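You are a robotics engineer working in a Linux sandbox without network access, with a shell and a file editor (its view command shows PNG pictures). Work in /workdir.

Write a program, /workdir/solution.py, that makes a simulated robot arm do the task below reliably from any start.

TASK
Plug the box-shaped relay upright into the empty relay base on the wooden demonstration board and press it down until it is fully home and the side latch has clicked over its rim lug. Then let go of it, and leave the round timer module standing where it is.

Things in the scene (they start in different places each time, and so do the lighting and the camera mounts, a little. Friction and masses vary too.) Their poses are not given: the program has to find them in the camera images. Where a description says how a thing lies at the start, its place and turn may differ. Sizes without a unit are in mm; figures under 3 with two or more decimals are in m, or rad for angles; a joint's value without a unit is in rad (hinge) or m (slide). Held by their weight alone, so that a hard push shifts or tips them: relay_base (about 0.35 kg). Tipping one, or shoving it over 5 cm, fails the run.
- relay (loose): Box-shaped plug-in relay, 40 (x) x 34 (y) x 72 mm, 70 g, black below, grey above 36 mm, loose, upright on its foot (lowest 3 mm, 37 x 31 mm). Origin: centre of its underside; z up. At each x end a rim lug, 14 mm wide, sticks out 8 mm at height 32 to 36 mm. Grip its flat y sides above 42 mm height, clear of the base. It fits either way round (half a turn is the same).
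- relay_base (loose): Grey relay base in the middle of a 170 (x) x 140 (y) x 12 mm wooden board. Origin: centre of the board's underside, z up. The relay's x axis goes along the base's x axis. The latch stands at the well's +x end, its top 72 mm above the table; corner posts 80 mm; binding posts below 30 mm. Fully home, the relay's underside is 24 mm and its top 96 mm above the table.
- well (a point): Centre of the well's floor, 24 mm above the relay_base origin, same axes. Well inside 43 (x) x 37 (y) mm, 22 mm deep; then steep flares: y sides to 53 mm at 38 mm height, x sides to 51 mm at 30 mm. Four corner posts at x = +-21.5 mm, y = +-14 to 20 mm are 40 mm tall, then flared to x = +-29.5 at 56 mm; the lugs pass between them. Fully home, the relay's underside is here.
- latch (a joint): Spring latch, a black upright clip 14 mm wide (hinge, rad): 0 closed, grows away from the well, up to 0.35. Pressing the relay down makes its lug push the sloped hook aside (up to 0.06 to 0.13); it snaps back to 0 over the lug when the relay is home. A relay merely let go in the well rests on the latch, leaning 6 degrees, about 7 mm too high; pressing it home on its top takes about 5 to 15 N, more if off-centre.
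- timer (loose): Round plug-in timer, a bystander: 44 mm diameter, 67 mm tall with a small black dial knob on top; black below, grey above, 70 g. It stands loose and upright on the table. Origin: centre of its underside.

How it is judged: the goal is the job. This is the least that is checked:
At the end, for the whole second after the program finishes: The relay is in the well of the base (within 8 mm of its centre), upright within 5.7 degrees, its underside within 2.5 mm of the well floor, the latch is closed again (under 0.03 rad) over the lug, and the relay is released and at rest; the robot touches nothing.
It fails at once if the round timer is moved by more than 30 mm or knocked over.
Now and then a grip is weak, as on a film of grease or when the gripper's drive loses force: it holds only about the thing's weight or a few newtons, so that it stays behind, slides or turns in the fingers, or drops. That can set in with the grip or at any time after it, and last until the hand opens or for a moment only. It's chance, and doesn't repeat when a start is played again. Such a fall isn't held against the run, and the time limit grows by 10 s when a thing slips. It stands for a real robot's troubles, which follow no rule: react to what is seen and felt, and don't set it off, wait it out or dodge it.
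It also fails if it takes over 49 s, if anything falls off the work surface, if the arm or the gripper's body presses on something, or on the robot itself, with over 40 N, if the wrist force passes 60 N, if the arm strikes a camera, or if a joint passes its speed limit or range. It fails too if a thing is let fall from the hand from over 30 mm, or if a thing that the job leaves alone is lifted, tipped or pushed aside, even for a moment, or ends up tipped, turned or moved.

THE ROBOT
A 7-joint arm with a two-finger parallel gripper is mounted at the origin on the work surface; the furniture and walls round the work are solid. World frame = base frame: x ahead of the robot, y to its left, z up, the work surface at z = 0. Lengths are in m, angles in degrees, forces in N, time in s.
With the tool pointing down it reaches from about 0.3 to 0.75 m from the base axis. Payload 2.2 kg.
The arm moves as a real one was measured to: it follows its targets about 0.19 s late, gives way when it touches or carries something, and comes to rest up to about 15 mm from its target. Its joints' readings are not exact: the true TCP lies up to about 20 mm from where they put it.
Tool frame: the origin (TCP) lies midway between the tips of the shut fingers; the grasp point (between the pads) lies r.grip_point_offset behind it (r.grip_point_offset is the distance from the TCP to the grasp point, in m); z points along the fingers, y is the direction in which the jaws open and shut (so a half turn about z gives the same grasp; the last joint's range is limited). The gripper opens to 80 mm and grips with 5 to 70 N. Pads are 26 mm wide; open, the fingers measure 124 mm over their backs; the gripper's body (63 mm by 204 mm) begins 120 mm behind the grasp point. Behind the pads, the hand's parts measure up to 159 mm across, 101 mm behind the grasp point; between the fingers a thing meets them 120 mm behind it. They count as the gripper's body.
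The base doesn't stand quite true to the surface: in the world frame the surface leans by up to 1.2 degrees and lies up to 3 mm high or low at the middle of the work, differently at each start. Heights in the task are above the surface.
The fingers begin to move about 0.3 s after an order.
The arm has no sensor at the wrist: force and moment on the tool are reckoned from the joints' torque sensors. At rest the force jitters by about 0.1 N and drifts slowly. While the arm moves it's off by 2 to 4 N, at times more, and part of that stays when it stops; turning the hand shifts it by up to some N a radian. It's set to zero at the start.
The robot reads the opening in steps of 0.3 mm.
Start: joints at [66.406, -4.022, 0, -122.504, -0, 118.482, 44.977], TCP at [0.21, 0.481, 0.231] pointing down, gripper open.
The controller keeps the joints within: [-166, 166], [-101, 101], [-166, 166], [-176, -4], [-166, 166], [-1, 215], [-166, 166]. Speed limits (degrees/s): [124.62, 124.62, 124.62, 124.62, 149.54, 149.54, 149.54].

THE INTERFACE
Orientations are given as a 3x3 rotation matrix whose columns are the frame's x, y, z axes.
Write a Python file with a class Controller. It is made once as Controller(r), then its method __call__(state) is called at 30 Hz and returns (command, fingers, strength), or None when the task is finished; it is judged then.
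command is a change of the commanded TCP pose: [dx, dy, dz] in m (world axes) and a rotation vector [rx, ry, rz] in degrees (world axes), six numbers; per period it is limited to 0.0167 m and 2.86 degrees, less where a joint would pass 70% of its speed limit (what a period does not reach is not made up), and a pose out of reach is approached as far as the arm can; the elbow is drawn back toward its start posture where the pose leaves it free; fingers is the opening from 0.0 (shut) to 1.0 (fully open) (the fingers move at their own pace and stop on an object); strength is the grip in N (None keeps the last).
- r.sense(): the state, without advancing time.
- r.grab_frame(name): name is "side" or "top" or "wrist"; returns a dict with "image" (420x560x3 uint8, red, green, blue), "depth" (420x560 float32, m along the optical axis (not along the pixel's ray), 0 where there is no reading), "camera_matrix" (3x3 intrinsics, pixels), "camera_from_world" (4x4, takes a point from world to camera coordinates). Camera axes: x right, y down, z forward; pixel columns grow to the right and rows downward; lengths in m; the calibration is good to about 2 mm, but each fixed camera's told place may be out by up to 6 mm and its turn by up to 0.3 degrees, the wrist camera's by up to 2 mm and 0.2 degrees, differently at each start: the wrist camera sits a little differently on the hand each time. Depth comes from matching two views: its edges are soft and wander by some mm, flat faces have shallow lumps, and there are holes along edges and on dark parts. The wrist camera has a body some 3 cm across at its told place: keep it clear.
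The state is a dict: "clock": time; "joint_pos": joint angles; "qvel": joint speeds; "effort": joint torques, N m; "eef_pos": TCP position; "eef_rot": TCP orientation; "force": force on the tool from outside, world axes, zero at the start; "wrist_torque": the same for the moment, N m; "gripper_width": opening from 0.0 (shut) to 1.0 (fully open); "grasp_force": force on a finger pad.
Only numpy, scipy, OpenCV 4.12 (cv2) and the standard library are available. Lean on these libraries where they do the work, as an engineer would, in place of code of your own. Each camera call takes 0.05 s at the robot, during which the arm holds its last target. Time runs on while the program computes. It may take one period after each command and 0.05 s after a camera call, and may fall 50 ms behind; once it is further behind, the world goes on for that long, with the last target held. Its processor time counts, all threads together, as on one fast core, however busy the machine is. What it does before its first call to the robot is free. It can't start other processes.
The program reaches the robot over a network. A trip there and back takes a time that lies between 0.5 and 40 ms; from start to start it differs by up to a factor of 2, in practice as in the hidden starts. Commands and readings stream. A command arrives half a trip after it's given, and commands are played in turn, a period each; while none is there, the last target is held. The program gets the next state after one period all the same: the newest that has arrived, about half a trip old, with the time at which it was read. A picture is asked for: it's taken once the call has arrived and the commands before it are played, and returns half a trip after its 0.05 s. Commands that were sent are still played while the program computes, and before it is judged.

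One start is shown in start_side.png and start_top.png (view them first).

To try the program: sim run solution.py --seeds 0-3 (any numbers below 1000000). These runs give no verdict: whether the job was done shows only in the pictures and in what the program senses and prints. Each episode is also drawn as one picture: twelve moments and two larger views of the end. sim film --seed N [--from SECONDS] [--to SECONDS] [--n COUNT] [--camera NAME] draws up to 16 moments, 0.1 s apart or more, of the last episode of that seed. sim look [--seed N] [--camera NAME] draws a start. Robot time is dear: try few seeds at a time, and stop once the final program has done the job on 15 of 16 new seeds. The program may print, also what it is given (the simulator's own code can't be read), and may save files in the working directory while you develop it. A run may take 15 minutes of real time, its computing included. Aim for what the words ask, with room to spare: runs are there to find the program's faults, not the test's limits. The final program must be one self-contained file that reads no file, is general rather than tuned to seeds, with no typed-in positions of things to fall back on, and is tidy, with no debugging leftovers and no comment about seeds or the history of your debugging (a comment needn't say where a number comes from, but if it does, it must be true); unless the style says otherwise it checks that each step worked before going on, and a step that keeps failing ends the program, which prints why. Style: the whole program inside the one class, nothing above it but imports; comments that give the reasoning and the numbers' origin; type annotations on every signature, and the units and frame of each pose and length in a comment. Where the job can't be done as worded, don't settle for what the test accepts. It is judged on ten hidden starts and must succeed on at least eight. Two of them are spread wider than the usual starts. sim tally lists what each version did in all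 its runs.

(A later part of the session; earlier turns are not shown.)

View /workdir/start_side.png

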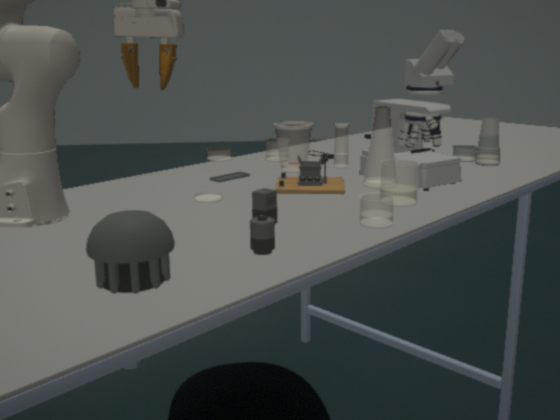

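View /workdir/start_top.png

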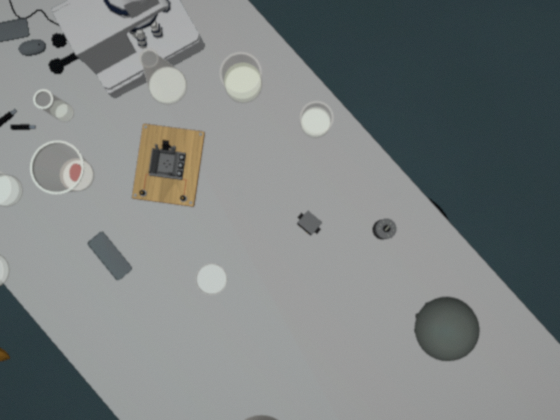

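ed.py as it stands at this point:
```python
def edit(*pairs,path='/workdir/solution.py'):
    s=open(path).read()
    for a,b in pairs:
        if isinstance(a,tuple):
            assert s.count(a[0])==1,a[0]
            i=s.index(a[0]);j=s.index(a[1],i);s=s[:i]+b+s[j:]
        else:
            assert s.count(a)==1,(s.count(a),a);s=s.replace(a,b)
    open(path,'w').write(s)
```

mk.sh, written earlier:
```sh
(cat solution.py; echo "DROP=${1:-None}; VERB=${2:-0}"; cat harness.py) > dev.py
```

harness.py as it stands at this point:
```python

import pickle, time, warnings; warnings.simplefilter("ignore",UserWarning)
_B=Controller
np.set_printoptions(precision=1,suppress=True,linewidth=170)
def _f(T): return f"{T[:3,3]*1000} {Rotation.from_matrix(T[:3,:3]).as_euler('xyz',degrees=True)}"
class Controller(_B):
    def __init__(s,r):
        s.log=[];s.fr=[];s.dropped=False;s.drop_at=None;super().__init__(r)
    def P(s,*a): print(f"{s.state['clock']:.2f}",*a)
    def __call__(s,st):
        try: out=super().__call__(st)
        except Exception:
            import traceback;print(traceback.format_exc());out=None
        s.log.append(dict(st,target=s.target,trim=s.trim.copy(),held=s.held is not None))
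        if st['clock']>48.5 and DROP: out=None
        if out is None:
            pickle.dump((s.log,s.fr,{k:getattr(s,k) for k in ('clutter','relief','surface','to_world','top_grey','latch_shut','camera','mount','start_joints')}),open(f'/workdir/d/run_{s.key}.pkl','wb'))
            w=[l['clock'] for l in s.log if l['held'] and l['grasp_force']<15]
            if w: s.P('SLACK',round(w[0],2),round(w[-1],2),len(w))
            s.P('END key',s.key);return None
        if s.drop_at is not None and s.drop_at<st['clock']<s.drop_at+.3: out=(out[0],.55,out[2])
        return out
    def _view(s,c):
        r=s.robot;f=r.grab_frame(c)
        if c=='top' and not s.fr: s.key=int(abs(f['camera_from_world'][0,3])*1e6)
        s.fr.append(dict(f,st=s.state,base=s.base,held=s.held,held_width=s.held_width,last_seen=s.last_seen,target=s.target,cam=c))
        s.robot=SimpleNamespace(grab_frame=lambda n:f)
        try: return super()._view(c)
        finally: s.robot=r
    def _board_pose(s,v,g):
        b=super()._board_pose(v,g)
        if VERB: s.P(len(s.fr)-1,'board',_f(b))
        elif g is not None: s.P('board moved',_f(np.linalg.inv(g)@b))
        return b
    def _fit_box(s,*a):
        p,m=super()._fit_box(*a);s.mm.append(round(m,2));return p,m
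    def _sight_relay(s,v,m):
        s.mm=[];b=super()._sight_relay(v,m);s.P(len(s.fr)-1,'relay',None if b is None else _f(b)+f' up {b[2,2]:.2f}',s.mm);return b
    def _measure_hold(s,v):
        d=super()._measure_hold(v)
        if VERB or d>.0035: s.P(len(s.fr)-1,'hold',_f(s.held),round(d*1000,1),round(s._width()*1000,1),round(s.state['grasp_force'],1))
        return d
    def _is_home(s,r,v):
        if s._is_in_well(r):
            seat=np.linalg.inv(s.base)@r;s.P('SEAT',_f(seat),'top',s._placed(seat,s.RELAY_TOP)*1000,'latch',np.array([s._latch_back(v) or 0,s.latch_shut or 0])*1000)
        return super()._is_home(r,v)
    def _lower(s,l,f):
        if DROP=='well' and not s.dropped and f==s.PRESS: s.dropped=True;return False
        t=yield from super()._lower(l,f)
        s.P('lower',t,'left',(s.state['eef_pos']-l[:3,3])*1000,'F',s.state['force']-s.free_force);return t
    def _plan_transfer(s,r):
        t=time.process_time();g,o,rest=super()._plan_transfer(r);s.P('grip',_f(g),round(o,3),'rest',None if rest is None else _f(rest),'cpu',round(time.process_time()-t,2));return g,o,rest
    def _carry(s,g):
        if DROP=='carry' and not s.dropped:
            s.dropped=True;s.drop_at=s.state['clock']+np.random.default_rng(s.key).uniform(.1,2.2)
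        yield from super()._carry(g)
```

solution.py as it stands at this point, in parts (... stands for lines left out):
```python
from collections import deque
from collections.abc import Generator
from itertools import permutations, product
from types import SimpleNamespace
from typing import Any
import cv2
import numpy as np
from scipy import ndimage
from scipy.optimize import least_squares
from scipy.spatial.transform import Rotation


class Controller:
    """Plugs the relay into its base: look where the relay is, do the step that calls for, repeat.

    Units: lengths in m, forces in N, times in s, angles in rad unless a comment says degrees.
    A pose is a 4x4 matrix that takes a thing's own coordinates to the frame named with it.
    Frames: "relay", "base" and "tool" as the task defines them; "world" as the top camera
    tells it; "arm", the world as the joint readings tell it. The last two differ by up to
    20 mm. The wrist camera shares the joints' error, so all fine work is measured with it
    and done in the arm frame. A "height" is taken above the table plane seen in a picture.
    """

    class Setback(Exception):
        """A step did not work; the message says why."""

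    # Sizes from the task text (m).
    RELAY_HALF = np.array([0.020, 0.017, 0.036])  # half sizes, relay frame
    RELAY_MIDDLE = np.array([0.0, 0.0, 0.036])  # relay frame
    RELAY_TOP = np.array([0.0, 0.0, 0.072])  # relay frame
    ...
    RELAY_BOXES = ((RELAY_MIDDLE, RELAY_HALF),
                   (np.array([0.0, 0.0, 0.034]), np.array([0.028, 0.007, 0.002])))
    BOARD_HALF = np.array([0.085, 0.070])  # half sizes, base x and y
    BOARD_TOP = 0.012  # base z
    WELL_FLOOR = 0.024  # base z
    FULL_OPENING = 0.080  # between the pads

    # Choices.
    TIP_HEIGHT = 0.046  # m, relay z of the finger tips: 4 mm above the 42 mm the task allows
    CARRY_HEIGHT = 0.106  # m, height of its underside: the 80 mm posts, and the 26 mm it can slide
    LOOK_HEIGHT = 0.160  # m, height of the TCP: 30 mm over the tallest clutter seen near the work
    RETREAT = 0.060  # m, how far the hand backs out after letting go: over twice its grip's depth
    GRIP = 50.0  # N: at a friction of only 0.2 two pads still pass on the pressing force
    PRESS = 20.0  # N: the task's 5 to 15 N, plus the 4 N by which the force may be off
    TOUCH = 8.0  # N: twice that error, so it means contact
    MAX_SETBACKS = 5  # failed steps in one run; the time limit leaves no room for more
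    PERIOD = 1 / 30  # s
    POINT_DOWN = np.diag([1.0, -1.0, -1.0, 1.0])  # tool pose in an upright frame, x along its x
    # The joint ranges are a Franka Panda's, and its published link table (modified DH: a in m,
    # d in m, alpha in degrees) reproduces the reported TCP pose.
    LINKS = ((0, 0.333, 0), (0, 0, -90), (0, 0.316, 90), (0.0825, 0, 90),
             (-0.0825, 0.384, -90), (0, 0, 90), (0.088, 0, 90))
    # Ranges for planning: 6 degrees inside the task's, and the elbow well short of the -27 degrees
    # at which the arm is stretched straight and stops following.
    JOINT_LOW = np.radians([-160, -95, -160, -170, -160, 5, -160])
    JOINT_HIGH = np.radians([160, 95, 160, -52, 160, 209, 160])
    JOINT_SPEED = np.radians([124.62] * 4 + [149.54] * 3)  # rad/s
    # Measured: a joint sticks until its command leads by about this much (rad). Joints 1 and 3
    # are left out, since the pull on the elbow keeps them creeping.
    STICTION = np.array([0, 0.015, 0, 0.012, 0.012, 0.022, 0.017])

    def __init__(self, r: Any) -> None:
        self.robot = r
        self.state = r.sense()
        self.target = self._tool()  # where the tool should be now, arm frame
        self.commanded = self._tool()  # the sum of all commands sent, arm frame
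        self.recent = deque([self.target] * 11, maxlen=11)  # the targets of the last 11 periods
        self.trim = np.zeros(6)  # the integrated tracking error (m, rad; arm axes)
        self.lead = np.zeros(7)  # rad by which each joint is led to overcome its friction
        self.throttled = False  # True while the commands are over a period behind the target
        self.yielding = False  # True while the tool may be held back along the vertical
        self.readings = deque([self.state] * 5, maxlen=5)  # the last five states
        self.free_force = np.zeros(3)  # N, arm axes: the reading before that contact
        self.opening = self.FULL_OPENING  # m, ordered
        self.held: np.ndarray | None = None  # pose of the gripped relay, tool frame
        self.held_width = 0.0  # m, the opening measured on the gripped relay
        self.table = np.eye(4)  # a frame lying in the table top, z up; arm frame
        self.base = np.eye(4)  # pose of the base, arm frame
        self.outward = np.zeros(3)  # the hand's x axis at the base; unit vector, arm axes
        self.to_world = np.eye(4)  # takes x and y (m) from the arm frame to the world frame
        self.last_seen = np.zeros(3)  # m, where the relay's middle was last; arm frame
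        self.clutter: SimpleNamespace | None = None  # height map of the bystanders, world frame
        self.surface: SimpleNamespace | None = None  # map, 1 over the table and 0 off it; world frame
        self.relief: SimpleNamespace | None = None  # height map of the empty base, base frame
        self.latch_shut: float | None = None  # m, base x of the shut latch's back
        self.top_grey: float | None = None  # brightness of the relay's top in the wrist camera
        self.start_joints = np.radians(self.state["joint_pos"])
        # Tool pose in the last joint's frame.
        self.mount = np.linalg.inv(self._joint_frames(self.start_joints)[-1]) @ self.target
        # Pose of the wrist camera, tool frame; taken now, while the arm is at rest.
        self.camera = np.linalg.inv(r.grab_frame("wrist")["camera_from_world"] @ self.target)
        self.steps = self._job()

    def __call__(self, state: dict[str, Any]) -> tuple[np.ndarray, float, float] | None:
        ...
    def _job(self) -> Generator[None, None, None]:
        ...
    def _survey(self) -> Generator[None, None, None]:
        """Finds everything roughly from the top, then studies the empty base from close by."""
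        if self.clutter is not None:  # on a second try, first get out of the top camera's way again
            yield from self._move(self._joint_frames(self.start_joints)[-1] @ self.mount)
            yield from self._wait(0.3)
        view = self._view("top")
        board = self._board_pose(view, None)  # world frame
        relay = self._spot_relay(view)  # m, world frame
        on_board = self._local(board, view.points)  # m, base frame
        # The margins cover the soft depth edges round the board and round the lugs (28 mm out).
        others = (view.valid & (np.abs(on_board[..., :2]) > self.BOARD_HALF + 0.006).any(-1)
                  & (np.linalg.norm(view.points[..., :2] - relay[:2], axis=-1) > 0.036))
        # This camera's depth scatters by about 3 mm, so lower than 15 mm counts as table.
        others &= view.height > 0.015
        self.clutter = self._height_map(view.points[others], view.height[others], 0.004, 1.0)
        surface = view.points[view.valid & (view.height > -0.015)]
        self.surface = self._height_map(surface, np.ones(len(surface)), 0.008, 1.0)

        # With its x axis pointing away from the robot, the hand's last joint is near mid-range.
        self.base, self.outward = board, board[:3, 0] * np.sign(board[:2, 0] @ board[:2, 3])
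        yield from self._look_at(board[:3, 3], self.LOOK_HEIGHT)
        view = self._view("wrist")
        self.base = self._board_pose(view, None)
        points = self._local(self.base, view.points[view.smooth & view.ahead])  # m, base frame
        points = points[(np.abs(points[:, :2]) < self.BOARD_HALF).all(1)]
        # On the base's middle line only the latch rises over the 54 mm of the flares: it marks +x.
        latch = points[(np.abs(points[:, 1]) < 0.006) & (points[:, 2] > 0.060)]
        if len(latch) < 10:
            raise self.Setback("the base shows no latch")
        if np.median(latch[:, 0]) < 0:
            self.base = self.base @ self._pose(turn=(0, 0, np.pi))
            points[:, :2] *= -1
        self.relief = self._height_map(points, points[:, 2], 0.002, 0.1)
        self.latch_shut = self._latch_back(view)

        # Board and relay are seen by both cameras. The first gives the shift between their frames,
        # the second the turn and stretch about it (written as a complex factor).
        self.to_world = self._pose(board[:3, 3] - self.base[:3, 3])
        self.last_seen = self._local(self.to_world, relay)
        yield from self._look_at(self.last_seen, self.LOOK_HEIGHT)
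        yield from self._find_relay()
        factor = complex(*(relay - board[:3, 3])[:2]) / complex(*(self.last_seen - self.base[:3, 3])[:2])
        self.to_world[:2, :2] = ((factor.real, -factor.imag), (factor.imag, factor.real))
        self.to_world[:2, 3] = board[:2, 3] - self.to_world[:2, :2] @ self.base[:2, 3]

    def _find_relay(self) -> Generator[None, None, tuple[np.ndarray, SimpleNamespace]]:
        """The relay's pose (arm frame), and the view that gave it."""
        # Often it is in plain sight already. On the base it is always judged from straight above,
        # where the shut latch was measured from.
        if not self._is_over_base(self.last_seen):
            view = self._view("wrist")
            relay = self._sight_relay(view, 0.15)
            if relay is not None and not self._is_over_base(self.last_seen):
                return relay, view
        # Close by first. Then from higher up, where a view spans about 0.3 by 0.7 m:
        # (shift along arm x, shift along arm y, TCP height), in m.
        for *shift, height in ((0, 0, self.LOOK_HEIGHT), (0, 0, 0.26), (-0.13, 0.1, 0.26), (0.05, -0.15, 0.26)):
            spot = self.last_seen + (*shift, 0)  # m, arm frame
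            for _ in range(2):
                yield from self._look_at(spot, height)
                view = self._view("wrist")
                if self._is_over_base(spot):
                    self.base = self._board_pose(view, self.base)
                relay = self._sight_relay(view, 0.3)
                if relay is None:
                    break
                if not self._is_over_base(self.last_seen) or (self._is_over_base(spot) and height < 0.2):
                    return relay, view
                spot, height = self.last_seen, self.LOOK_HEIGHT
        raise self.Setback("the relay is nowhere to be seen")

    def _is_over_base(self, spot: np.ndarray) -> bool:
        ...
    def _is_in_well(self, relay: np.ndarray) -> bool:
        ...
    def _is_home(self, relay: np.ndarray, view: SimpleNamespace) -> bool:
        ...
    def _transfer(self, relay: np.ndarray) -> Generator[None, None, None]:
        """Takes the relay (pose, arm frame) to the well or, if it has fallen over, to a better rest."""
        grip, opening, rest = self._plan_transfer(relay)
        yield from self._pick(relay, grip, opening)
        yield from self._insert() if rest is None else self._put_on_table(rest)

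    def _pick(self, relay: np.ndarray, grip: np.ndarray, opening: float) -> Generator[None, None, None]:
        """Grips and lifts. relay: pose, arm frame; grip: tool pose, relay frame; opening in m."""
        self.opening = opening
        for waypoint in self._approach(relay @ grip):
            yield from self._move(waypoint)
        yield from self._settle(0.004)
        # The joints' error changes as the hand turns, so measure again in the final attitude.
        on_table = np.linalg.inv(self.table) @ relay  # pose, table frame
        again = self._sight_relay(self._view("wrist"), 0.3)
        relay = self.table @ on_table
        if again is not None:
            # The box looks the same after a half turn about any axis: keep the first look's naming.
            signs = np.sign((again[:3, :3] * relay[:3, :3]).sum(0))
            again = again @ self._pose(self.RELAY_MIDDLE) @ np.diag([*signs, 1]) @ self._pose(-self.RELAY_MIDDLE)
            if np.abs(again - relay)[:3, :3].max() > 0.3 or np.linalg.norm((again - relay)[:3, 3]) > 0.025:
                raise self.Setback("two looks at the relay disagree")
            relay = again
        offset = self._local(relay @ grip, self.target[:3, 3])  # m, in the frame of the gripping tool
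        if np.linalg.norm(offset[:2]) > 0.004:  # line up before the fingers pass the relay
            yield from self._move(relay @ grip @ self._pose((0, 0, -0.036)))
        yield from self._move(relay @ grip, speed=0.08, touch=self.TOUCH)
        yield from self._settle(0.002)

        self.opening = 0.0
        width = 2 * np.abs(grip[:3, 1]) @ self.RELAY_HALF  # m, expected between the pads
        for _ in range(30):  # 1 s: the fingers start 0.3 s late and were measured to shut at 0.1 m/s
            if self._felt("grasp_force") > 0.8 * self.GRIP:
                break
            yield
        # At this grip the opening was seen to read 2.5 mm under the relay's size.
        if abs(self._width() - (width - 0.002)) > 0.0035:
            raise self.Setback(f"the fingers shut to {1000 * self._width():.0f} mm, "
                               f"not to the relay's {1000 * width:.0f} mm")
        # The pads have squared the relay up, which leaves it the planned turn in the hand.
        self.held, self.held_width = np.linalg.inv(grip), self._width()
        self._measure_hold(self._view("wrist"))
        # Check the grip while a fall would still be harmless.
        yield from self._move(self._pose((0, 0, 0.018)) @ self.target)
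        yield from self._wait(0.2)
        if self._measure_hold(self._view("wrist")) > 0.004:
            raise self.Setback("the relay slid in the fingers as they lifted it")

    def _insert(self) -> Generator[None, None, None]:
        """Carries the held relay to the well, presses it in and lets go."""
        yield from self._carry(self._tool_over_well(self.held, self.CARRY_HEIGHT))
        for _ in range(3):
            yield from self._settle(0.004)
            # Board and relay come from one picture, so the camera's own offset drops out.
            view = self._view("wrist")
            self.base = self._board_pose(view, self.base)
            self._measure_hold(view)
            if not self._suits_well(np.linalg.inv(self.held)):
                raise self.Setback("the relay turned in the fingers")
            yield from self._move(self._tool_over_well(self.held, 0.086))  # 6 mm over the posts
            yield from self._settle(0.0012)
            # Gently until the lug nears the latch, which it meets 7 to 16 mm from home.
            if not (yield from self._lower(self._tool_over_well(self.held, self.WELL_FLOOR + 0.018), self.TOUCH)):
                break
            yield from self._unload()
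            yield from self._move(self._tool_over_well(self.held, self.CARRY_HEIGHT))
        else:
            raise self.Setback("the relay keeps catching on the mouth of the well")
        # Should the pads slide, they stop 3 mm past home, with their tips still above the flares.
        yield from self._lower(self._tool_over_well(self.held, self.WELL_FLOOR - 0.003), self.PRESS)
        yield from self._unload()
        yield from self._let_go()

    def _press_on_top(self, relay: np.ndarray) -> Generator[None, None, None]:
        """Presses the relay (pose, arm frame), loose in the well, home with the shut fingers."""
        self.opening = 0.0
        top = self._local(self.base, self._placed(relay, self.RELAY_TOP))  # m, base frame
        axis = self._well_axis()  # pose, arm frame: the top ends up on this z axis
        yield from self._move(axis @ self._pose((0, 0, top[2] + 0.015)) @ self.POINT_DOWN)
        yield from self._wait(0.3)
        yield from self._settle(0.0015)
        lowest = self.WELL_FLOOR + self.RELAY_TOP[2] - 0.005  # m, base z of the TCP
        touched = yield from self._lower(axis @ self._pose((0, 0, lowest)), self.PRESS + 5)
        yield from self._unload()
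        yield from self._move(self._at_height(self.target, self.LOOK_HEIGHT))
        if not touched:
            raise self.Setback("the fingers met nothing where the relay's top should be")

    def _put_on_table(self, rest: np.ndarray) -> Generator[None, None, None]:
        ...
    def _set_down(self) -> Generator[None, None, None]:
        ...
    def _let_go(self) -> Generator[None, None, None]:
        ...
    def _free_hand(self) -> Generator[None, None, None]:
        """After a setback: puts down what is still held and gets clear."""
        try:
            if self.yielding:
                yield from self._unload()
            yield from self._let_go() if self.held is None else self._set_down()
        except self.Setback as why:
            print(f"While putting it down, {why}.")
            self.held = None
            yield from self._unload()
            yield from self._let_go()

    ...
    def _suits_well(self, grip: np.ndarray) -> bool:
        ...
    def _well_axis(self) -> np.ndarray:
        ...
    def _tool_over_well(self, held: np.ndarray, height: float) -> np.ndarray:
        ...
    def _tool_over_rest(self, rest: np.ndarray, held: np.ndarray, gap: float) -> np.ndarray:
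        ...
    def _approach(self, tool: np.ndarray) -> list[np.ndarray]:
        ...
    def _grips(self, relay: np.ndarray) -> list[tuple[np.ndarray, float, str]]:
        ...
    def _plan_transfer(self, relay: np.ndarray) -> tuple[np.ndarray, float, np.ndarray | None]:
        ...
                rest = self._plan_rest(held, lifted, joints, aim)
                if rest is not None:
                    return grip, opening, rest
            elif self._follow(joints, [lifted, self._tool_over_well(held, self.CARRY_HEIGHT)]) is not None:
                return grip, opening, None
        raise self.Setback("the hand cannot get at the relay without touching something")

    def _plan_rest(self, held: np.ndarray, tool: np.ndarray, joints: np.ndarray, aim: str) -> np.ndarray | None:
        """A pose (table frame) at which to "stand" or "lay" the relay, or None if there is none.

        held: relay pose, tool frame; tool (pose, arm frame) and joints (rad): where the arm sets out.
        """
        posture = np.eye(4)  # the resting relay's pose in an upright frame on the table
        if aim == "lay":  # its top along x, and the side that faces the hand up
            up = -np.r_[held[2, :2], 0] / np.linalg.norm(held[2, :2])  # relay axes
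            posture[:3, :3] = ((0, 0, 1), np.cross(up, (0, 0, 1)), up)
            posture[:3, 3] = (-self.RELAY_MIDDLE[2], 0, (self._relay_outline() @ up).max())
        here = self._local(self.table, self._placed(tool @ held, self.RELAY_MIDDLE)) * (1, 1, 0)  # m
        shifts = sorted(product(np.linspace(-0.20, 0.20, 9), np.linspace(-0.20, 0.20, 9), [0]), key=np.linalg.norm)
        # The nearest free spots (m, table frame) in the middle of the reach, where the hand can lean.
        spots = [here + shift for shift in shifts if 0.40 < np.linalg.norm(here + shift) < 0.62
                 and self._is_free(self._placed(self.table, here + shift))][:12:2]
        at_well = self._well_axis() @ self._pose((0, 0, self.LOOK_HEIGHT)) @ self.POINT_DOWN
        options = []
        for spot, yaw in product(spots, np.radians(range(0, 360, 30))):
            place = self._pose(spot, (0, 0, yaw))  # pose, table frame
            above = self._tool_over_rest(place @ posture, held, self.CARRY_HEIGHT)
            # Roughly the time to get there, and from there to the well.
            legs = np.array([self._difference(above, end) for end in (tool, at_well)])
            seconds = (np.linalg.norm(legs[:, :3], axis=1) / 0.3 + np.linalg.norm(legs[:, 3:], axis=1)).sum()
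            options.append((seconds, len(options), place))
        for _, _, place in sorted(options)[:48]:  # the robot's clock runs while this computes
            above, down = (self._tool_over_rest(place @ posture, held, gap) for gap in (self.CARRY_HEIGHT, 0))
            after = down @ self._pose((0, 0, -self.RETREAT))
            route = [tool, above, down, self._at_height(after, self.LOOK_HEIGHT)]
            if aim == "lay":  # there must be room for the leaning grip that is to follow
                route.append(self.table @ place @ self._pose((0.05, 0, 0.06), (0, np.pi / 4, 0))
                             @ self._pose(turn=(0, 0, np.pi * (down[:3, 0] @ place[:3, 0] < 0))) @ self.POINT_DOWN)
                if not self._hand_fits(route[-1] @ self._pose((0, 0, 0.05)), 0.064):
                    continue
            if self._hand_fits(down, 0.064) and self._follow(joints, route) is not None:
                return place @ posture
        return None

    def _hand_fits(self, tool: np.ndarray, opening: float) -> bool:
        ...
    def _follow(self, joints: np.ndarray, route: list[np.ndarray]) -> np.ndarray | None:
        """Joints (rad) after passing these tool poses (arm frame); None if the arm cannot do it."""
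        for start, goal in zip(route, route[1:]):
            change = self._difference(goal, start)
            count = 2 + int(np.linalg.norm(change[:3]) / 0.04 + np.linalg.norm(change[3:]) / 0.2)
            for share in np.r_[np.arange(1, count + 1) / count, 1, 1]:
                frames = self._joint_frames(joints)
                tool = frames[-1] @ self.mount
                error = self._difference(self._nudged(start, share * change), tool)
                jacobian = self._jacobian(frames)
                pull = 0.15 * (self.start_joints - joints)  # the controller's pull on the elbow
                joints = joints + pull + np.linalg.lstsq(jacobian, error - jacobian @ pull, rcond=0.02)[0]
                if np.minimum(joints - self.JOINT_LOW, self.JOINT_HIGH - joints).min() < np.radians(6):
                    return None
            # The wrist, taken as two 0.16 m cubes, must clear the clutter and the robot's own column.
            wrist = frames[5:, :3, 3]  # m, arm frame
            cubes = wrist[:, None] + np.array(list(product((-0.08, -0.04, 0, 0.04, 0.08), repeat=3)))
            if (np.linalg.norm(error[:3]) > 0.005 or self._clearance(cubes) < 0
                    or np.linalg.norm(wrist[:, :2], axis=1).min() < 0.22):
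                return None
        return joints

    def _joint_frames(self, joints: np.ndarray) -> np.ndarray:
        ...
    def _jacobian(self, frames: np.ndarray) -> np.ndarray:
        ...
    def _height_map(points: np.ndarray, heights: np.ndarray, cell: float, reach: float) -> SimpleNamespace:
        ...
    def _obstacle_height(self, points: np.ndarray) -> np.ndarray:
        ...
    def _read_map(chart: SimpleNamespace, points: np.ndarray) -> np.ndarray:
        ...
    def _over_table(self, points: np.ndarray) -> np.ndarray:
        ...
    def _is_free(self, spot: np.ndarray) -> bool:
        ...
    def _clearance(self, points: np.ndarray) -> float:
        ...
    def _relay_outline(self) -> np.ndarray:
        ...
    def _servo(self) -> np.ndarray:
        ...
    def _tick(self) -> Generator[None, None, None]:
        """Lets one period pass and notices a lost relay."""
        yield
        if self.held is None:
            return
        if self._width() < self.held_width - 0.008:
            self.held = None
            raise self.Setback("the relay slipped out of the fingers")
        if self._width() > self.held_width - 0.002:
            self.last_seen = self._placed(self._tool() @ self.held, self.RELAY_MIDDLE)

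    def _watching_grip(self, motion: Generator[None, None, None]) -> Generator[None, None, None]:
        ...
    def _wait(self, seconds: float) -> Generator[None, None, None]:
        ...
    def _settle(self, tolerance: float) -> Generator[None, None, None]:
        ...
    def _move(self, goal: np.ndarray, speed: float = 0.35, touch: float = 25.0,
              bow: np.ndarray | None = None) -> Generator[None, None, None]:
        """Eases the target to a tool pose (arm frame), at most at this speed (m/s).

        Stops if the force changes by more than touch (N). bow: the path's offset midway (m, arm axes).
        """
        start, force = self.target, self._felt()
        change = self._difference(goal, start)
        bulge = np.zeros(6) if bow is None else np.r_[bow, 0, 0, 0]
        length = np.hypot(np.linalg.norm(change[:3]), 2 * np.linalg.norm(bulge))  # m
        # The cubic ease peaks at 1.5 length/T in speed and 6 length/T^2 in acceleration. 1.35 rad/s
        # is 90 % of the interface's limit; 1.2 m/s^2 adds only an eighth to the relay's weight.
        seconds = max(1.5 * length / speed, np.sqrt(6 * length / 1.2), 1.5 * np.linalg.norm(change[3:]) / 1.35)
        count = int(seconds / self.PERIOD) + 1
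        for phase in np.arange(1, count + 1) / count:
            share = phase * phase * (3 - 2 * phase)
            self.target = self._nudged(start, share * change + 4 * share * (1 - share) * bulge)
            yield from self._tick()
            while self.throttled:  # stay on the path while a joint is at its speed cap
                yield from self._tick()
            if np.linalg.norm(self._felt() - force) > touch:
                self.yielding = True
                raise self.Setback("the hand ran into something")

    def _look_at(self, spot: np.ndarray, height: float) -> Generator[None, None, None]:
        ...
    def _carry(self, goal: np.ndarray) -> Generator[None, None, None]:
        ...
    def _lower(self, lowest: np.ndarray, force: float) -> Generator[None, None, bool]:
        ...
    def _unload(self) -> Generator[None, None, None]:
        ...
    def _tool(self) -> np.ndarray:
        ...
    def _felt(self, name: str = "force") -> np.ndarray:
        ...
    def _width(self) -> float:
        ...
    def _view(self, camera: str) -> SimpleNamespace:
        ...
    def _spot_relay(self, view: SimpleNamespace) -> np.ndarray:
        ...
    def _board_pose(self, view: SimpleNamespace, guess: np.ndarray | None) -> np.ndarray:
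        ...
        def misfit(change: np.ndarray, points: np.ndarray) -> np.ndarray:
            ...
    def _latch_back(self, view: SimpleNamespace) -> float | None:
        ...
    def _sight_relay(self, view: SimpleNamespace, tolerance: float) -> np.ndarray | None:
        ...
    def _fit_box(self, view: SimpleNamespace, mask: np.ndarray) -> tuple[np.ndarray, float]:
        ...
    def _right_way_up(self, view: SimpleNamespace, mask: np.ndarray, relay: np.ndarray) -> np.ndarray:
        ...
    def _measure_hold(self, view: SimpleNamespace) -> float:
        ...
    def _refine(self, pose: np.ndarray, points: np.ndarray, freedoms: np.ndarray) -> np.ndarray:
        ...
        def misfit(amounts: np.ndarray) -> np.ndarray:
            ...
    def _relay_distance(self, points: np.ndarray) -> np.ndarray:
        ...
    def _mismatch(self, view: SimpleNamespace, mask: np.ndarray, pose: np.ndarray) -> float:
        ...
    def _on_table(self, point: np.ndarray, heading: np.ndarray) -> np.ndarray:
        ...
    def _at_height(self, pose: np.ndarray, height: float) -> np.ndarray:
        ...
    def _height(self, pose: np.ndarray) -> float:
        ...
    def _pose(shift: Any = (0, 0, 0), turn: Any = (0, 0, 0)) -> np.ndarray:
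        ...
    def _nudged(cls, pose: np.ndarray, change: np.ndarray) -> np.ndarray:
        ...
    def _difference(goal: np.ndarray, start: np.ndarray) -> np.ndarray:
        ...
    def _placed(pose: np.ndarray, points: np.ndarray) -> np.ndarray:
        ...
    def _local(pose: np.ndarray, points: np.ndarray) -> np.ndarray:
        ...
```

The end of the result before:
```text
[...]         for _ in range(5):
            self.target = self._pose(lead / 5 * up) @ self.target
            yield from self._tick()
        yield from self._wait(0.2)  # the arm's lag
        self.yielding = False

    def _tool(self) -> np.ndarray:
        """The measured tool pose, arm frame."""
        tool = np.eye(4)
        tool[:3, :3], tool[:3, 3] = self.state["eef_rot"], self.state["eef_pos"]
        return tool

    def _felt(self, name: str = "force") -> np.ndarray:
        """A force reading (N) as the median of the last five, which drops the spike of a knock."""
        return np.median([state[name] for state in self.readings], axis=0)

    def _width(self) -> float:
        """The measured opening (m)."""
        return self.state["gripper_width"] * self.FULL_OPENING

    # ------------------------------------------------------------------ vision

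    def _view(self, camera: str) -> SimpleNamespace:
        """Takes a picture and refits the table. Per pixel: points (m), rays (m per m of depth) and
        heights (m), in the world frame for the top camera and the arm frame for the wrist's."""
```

```bash
cd /workdir; python3 - <<'E'
from ed import edit
edit(
('''    and done in the arm frame. A "height" is taken above the table plane seen in a picture.
''','''    and done in the arm frame. The "table" frame is the arm frame laid into the table top as
    the latest picture shows it; a "height" is its z.
'''),
('look where the relay is, do the step that calls for, repeat.','see where the relay is, take the step this calls for, repeat.'),
('# a frame lying in the table top, z up; arm frame','# pose of the table frame, arm frame'),
('# where the tool should be now, arm frame','# the pose the tool should have now, arm frame'),
('# the sum of all commands sent, arm frame','# the pose that all commands sent add up to, arm frame'),
('''        self.readings = deque([self.state] * 5, maxlen=5)  # the last five states
''',''),
('''        self.state = r.sense()
''','''        self.state = r.sense()
        self.readings = deque([self.state] * 5, maxlen=5)  # the last five states
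'''),
("# m, height of its underside: the 80 mm posts, and the 26 mm it can slide","# m, height of the relay's foot: the 80 mm posts plus the 26 mm it can slide"),
('160, -52, 160','160, -55, 160'),
('if np.minimum(joints - self.JOINT_LOW, self.JOINT_HIGH - joints).min() < np.radians(6):','if (joints < self.JOINT_LOW).any() or (joints > self.JOINT_HIGH).any():'),
('''            count = 2 + int(''','''            if np.linalg.norm(change[3:]) > np.radians(165):  # it might go either way round
                return None
            count = 2 + int('''),
('''        yield from self._wait(0.3)
        yield from self._settle(0.0015)
        lowest = self.WELL_FLOOR + self.RELAY_TOP[2] - 0.005  # m, base z of the TCP
''','''        yield from self._wait(0.6)  # with the move, the 1.1 s that the fingers take
        yield from self._settle(0.0015)
        if self._width() > 0.010:
            raise self.Setback("the fingers did not shut for the press")
        # Under this load the joints were seen to put the TCP up to 4 mm below the top it rests on.
        lowest = self.WELL_FLOOR + self.RELAY_TOP[2] - 0.009  # m, base z of the TCP
'''),
('''        for *shift, height in ((0, 0, self.LOOK_HEIGHT), (0, 0, 0.26), (-0.13, 0.1, 0.26), (0.05, -0.15, 0.26)):
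''','''        looks = ((0, 0, self.LOOK_HEIGHT), (0, 0, 0.26), (-0.13, 0.1, 0.26), (0.05, -0.15, 0.26))
        for *shift, height in looks:
'''),
('''            again = again @ self._pose(self.RELAY_MIDDLE) @ np.diag([*signs, 1]) @ self._pose(-self.RELAY_MIDDLE)
''','''            middle = self._pose(self.RELAY_MIDDLE)  # pose, relay frame
            again = again @ middle @ np.diag([*signs, 1]) @ np.linalg.inv(middle)
'''),
('# The pads have squared the relay up, which leaves it the planned turn in the hand.','# The planned grip is the first guess at how it is held.'),
(('            # Gently until the lug','                break\n'),'''            # Gently until the lug nears the latch, which was felt up to 12 mm from home.
            entered = self._tool_over_well(self.held, self.WELL_FLOOR + 0.018)  # tool pose, arm frame
            if not (yield from self._lower(entered, self.TOUCH)):
'''),
('''        yield from self._insert() if rest is None else self._put_on_table(rest)
''','''        if rest is None:
            yield from self._insert()
        else:
            yield from self._put_on_table(rest)
'''),
('''            yield from self._let_go() if self.held is None else self._set_down()
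''','''            if self.held is None:
                yield from self._let_go()
            else:
                yield from self._set_down()
'''),
('''tool: np.ndarray, joints: np.ndarray, aim: str) -> np.ndarray | None:''','''tool: np.ndarray, joints: np.ndarray,
                   aim: str) -> np.ndarray | None:'''),
('''        shifts = sorted(product(np.linspace(-0.20, 0.20, 9), np.linspace(-0.20, 0.20, 9), [0]), key=np.linalg.norm)
''','''        steps = np.linspace(-0.20, 0.20, 9)  # m
        shifts = sorted(product(steps, steps, [0]), key=np.linalg.norm)
'''),
(('                route.append(self.table @ place','                if not self._hand_fits(route[-1]'),'''                # (45 degrees toward the top, its tips 50 mm short; pose, arm frame)
                leaning = self.table @ place @ self._pose((0.05, 0, 0.06), (0, np.pi / 4, 0))
                flip = np.pi * (down[:3, 0] @ leaning[:3, 0] < 0)
                route.append(leaning @ self._pose(turn=(0, 0, flip)) @ self.POINT_DOWN)
'''),
('''        seconds = max(1.5 * length / speed, np.sqrt(6 * length / 1.2), 1.5 * np.linalg.norm(change[3:]) / 1.35)
''','''        seconds = max(1.5 * length / speed, np.sqrt(6 * length / 1.2),
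                      1.5 * np.linalg.norm(change[3:]) / 1.35)
'''),
)
edit(("uniform(.1,2.2)","uniform(.8,2.0)"),path='harness.py')
E
sh mk.sh "'carry'" 0; sim run dev.py --seeds 20-25 | grep -v -E "drawn|board moved"
```

```text
seed 20: ran (45.72 s, 0.13 s of it while the program computed)
  peaks (forces smoothed over 0.04 s; joint_speed as a share of its limit): {'wrist_N': 21.6, 'joint_speed': 0.71}
  printed:
    4.21 2 relay [ 560.1 -275.4   14.9] [  0.1  -2.6 -44.7] up 1.00 [0.04]
    4.21 3 relay [ 559.8 -275.7   15. ] [  0.    2.6 137.5] up 1.00 [0.04]
    4.21 grip [ 0.  0. 46.] [180.   0. 180.] 0.058 rest None cpu 0.02
    5.65 4 relay [ 561.  -275.5   15. ] [ -0.2  -2.6 -39.2] up 1.00 [0.03]
    Setback at 10.4 s: the relay slipped out of the fingers.
    11.57 7 relay [ 588.1 -125.9   30.4] [  91.7    0.2 -121.7] up -0.03 [0.08]
    11.57 grip [ 0.   0.  51.7] [-180.  -45.  -90.] 0.064 rest [ 564.5 -111.     0. ] [  0.   0. 120.] cpu 0.04
    16.03 8 relay [ 579.  -117.9   27.5] [-91.3  -0.1  59.3] up -0.02 [0.0]
    25.68 lower True left [ 5.2 -0.8  4.4] F [-1.9  0.7  7.1]
    27.44 12 relay [ 564.8 -116.1    6.6] [  0.2   2.3 121.2] up 1.00 [0.02]
    27.44 grip [ 0.  0. 46.] [180.   0. 180.] 0.058 rest None cpu 0.02
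    31.93 13 relay [ 575.6 -112.9   12.2] [  1.1  -2.5 -59.7] up 1.00 [0.02]
    40.34 lower False left [-0.4 -0.1 -1.1] F [ 3.5 -0.3  0.9]
    41.58 lower True left [ 1.7 -0.3  2.7] F [-4.   0.3 21.7]
    44.24 17 relay [599.6  29.8  36.2] [-1.3 -2.  -1. ] up 1.00 [0.04]
    44.24 SEAT [-0.7 -1.4 24.1] [-0.3  0.4 -0.6] top [-0.2 -1.1 96.1] latch [42.5 42.9]
    Done: the relay is home and the latch is shut.
    44.24 SLACK 9.88 10.38 16
    44.24 END key 55354
seed 21: ran (28.38 s)
  peaks (forces smoothed over 0.04 s; joint_speed as a share of its limit): {'wrist_N': 23.99, 'joint_speed': 0.36}
  printed:
    4.16 2 relay [ 437.  -183.8   12.3] [  0.4   1.3 127.4] up 1.00 [0.05]
    4.16 3 relay [ 437.1 -184.    12.4] [ -0.5  -1.3 -49.7] up 1.00 [0.06]
    4.16 grip [ 0.  0. 46.] [180.   0.   0.] 0.058 rest None cpu 0.02
    5.58 4 relay [ 436.8 -184.4   12.1] [  0.7   1.4 129.6] up 1.00 [0.03]
    7.47 5 hold [ 0.4 -1.2 42.5] [180.    0.2   0. ] 3.7 31.8 49.9
    Setback at 10.6 s: the relay slipped out of the fingers.
    12.80 7 relay [524.   25.4  10.8] [ -0.3  -1.1 -33.5] up 1.00 [0.03]
    12.80 grip [ 0.  0. 46.] [180.   0.   0.] 0.058 rest None cpu 0.02
    14.99 8 relay [521.7  24.2   9.6] [  0.5   1.2 146.2] up 1.00 [0.02]
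    22.98 lower False left [-0.1 -0.4 -0.5] F [-0.7 -0.2  0.5]
    24.27 lower True left [-0.1 -0.5  2.7] F [-6.  -1.1 21.9]
    26.98 12 relay [583.9 116.   34.3] [  0.7   0.6 167. ] up 1.00 [0.03]
    26.98 SEAT [-0.6 -2.1 24.3] [  0.1  -0.4 178.9] top [-0.1 -2.  96.3] latch [42.7 43.4]
    Done: the relay is home and the latch is shut.
    26.98 SLACK 10.1 10.57 15
    26.98 END key 64099
seed 22: ran (49.93 s, 0.55 s of it while the program computed)
  peaks (forces smoothed over 0.04 s; joint_speed as a share of its limit): {'wrist_N': 8.44, 'joint_speed': 0.69}
  printed:
    4.19 2 relay [ 471.1 -204.2    7.6] [ -0.2  -1.5 -39.1] up 1.00 [0.06]
    4.19 3 relay [ 471.2 -204.2    7.7] [ -0.3  -1.6 -38.7] up 1.00 [0.06]
    4.19 grip [ 0.  0. 46.] [180.   0.   0.] 0.058 rest None cpu 0.02
    5.71 4 relay [ 471.5 -204.     7.5] [  0.5   1.6 140.6] up 1.00 [0.02]
    Setback at 10.5 s: the grip went slack.
    While putting it down, the relay slipped out of the fingers.
    13.00 7 relay [427.5 -78.1  39.8] [-179.7  -76.5  161.3] up -0.23 [0.02]
    13.00 grip [ 0.   0.  53.7] [  0.  75. 180.] 0.058 rest [528.9 -52.9  28. ] [ 30. -90.   0.] cpu 0.14
    14.70 8 relay [427.1 -72.6  41.9] [-179.7  -76.4  161.9] up -0.24 [0.05]
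    21.65 lower True left [ 0.2 -0.5  3.4] F [-1.6  2.2  8.1]
    23.45 12 relay [521.  -59.   41.7] [-172.7  -77.1 -157.1] up -0.22 [0.09]
    23.45 grip [ 0.   0.  52.9] [180.  60.   0.] 0.058 rest [444.4 -29.6   0. ] [ 0.  0. 30.] cpu 0.05
    27.06 13 relay [512.5 -56.5  33.1] [-174.1  -78.  -155.3] up -0.21 [0.03]
    29.82 14 hold [46.1 -0.6 21.7] [180.   59.7   0. ] 4.8 31.5 50.0
    35.67 lower True left [ 2.1 -0.2  5.9] F [-0.8 -0.   6.2]
    37.48 17 relay [445.4 -32.5   5.8] [-1.3 -0.7 30. ] up 1.00 [0.06]
    37.48 grip [ 0.  0. 46.] [180.   0.   0.] 0.058 rest None cpu 0.02
    41.07 18 relay [445.  -28.9   5.8] [   1.3    0.7 -150.5] up 1.00 [0.02]
    48.52 SLACK 10.4 10.87 15
    48.52 END key 51044
seed 23: ran (49.85 s, 0.17 s of it while the program computed)
  peaks (forces smoothed over 0.04 s; joint_speed as a share of its limit): {'wrist_N': 21.58, 'joint_speed': 0.62}
  printed:
    4.60 2 relay [ 510.4 -251.4   17. ] [   2.2    0.5 -146.4] up 1.00 [0.05]
    4.60 3 relay [ 509.8 -251.3   16.9] [-2.2 -0.6 30.6] up 1.00 [0.06]
    4.60 grip [ 0.  0. 46.] [180.   0.   0.] 0.058 rest None cpu 0.02
    6.07 4 relay [ 508.5 -253.7   16.6] [-2.5 -0.3 33.8] up 1.00 [0.03]
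    Setback at 10.2 s: the grip went slack.
    While putting it down, the relay slipped out of the fingers.
    12.72 7 relay [ 538.7 -152.3   32.9] [  92.9   -0.4 -129.4] up -0.05 [0.08]
    12.72 grip [ 0.   0.  53.7] [-180.   75.   90.] 0.064 rest [566.4 -34.9   0. ] [  0.   0. 180.] cpu 0.04
    15.33 8 relay [ 538.  -139.6   32.5] [  91.8    0.2 -126.1] up -0.03 [0.04]
    21.99 11 hold [46.  -0.4 12. ] [-105.3    0.    90. ] 6.1 36.2 49.9
    23.54 lower True left [1.1 0.7 3.6] F [-0.5  0.6  7.9]
    25.31 12 relay [565.9 -37.9   3.3] [-2.3 -0.8 -1.7] up 1.00 [0.04]
    25.31 grip [ 0.  0. 46.] [180.   0.   0.] 0.058 rest None cpu 0.02
    29.58 13 relay [572.7 -32.8  14.4] [-1.4 -2.  -2.7] up 1.00 [0.01]
    Setback at 32.8 s: the grip went slack.
    33.87 lower False left [ 0.  -0.3 -0.2] F [1.7 1.2 2.1]
    35.63 16 relay [574.6 -35.2  15. ] [  1.2   2.1 174. ] up 1.00 [0.02]
    35.63 grip [ 0.  0. 46.] [180.   0. 180.] 0.058 rest None cpu 0.02
    36.15 17 relay [574.7 -34.8  15. ] [  1.2   2.1 174.5] up 1.00 [0.02]
    44.58 lower False left [ 0.2 -0.4  0. ] F [0.3 0.2 1.3]
    45.92 lower True left [0.2 0.2 1.9] F [-4.8 -0.4 21.3]
    48.52 SLACK 8.1 34.2 76
    48.52 END key 78312
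seed 24: ran (47.76 s, 0.19 s of it while the program computed)
  peaks (forces smoothed over 0.04 s; joint_speed as a share of its limit): {'wrist_N': 24.97, 'joint_speed': 0.67}
  printed:
    4.86 2 relay [ 391.5 -317.9    3.6] [ -1.8   0.6 102.2] up 1.00 [0.04]
    4.86 3 relay [ 391.4 -317.8    3.7] [ -1.8   0.6 103.2] up 1.00 [0.04]
    4.86 grip [ 0.  0. 46.] [180.   0. 180.] 0.058 rest None cpu 0.02
    6.92 4 relay [ 393.4 -321.3    3.7] [ -1.7   0.9 102.4] up 1.00 [0.01]
    9.50 5 hold [ 1.3 -3.2 44.3] [180.   -0.5 180. ] 3.9 31.5 50.0
    Setback at 12.3 s: the grip went slack.
    While putting it down, the relay slipped out of the fingers.
    14.82 7 relay [ 360.4 -135.6   22.6] [90.5 -2.7 -7. ] up -0.01 [0.08]
    14.82 grip [ 0.   0.  51.7] [180.  45.  90.] 0.064 rest [ 412.9 -120.8    0. ] [  0.   0. -60.] cpu 0.04
    19.01 8 relay [ 345.2 -134.5    8.7] [-90.3   1.1 172.6] up -0.01 [0.03]
    21.62 9 hold [36.2 -2.2 33.3] [-134.8    0.    90. ] 3.9 37.5 49.9
    26.77 lower True left [1.  2.1 6.8] F [-0.1  0.8  8.4]
    28.53 12 relay [ 414.  -120.8    3.9] [  2.2  -0.6 -60.1] up 1.00 [0.03]
    28.53 grip [ 0.  0. 46.] [180.   0. 180.] 0.058 rest None cpu 0.02
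    32.60 13 relay [ 411.6 -123.2    5.6] [  1.9  -0.9 -59.3] up 1.00 [0.02]
    35.12 14 hold [ 2.7 -3.  44.7] [180.   -0.4 180. ] 4.3 31.5 50.0
    42.23 lower False left [-0.3  0.  -0.2] F [0.8 0.4 1.9]
    43.66 lower True left [-0.3  0.2  2. ] F [-3.2 -0.7 21.8]
    46.36 17 relay [646.4  81.5  40.9] [ 0.4 -2.4  1.3] up 1.00 [0.05]
    46.36 SEAT [-0.4 -1.3 23.8] [-0.1  0.3  0.9] top [-0.1 -1.2 95.8] latch [43.7 43.1]
    Done: the relay is home and the latch is shut.
    46.36 SLACK 12.19 12.69 16
    46.36 END key 29093
seed 25: ran (49.84 s, 0.07 s of it while the program computed)
  peaks (forces smoothed over 0.04 s; joint_speed as a share of its limit): {'wrist_N': 9.47, 'joint_speed': 0.71}
  printed:
    4.94 2 relay [ 431.  -395.4   12.7] [   0.7   -1.4 -110. ] up 1.00 [0.04]
    4.94 3 relay [ 430.8 -395.8   12.7] [   0.7   -1.4 -109.8] up 1.00 [0.06]
    4.94 grip [ 0.  0. 46.] [180.   0. 180.] 0.058 rest None cpu 0.02
    6.75 4 relay [ 429.  -399.6   13.2] [-0.6  1.7 70.1] up 1.00 [0.02]
    Setback at 10.5 s: the grip went slack.
    While putting it down, the relay slipped out of the fingers.
    13.34 7 relay [ 502.5 -271.1   26.6] [  91.6   -0.8 -166. ] up -0.03 [0.08]
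    13.34 grip [ 0.  0. 18.] [ 90. -90.   0.] 0.064 rest [ 443.9 -127.4   17. ] [ 90.   0. 180.] cpu 0.04
    14.99 8 relay [ 506.  -269.4   28. ] [-91.4   0.1  12.6] up -0.02 [0.05]
    22.48 lower True left [ 0.3 -1.2  3.7] F [-2.   0.6  7.7]
    24.24 12 relay [ 444.6 -130.3   26.5] [ 91.1   0.4 179.6] up -0.02 [0.02]
    24.24 grip [ 0.   0.  51.7] [-180.  -45.  -90.] 0.064 rest [496.4 -47.5   0. ] [  0.   0. 120.] cpu 0.03
    27.16 13 relay [ 447.4 -123.5   26.2] [-90.1  -0.3  -0.1] up -0.00 [0.01]
    34.61 lower True left [ 1.4 -0.6  2.6] F [-1.1 -0.2  6.5]
    36.38 17 relay [497.9 -43.9   2. ] [ -0.3  -0.7 -59.3] up 1.00 [0.03]
    36.38 grip [ 0.  0. 46.] [180.   0.   0.] 0.058 rest None cpu 0.02
    40.53 18 relay [507.6 -44.7   8.6] [  0.2  -1.4 -58.8] up 1.00 [0.02]
    43.12 19 hold [-2.4 -2.2 44.2] [180.   -0.2   0. ] 3.7 31.3 50.0
    48.51 SLACK 10.47 11.21 23
    48.51 END key 70523
6 run
```

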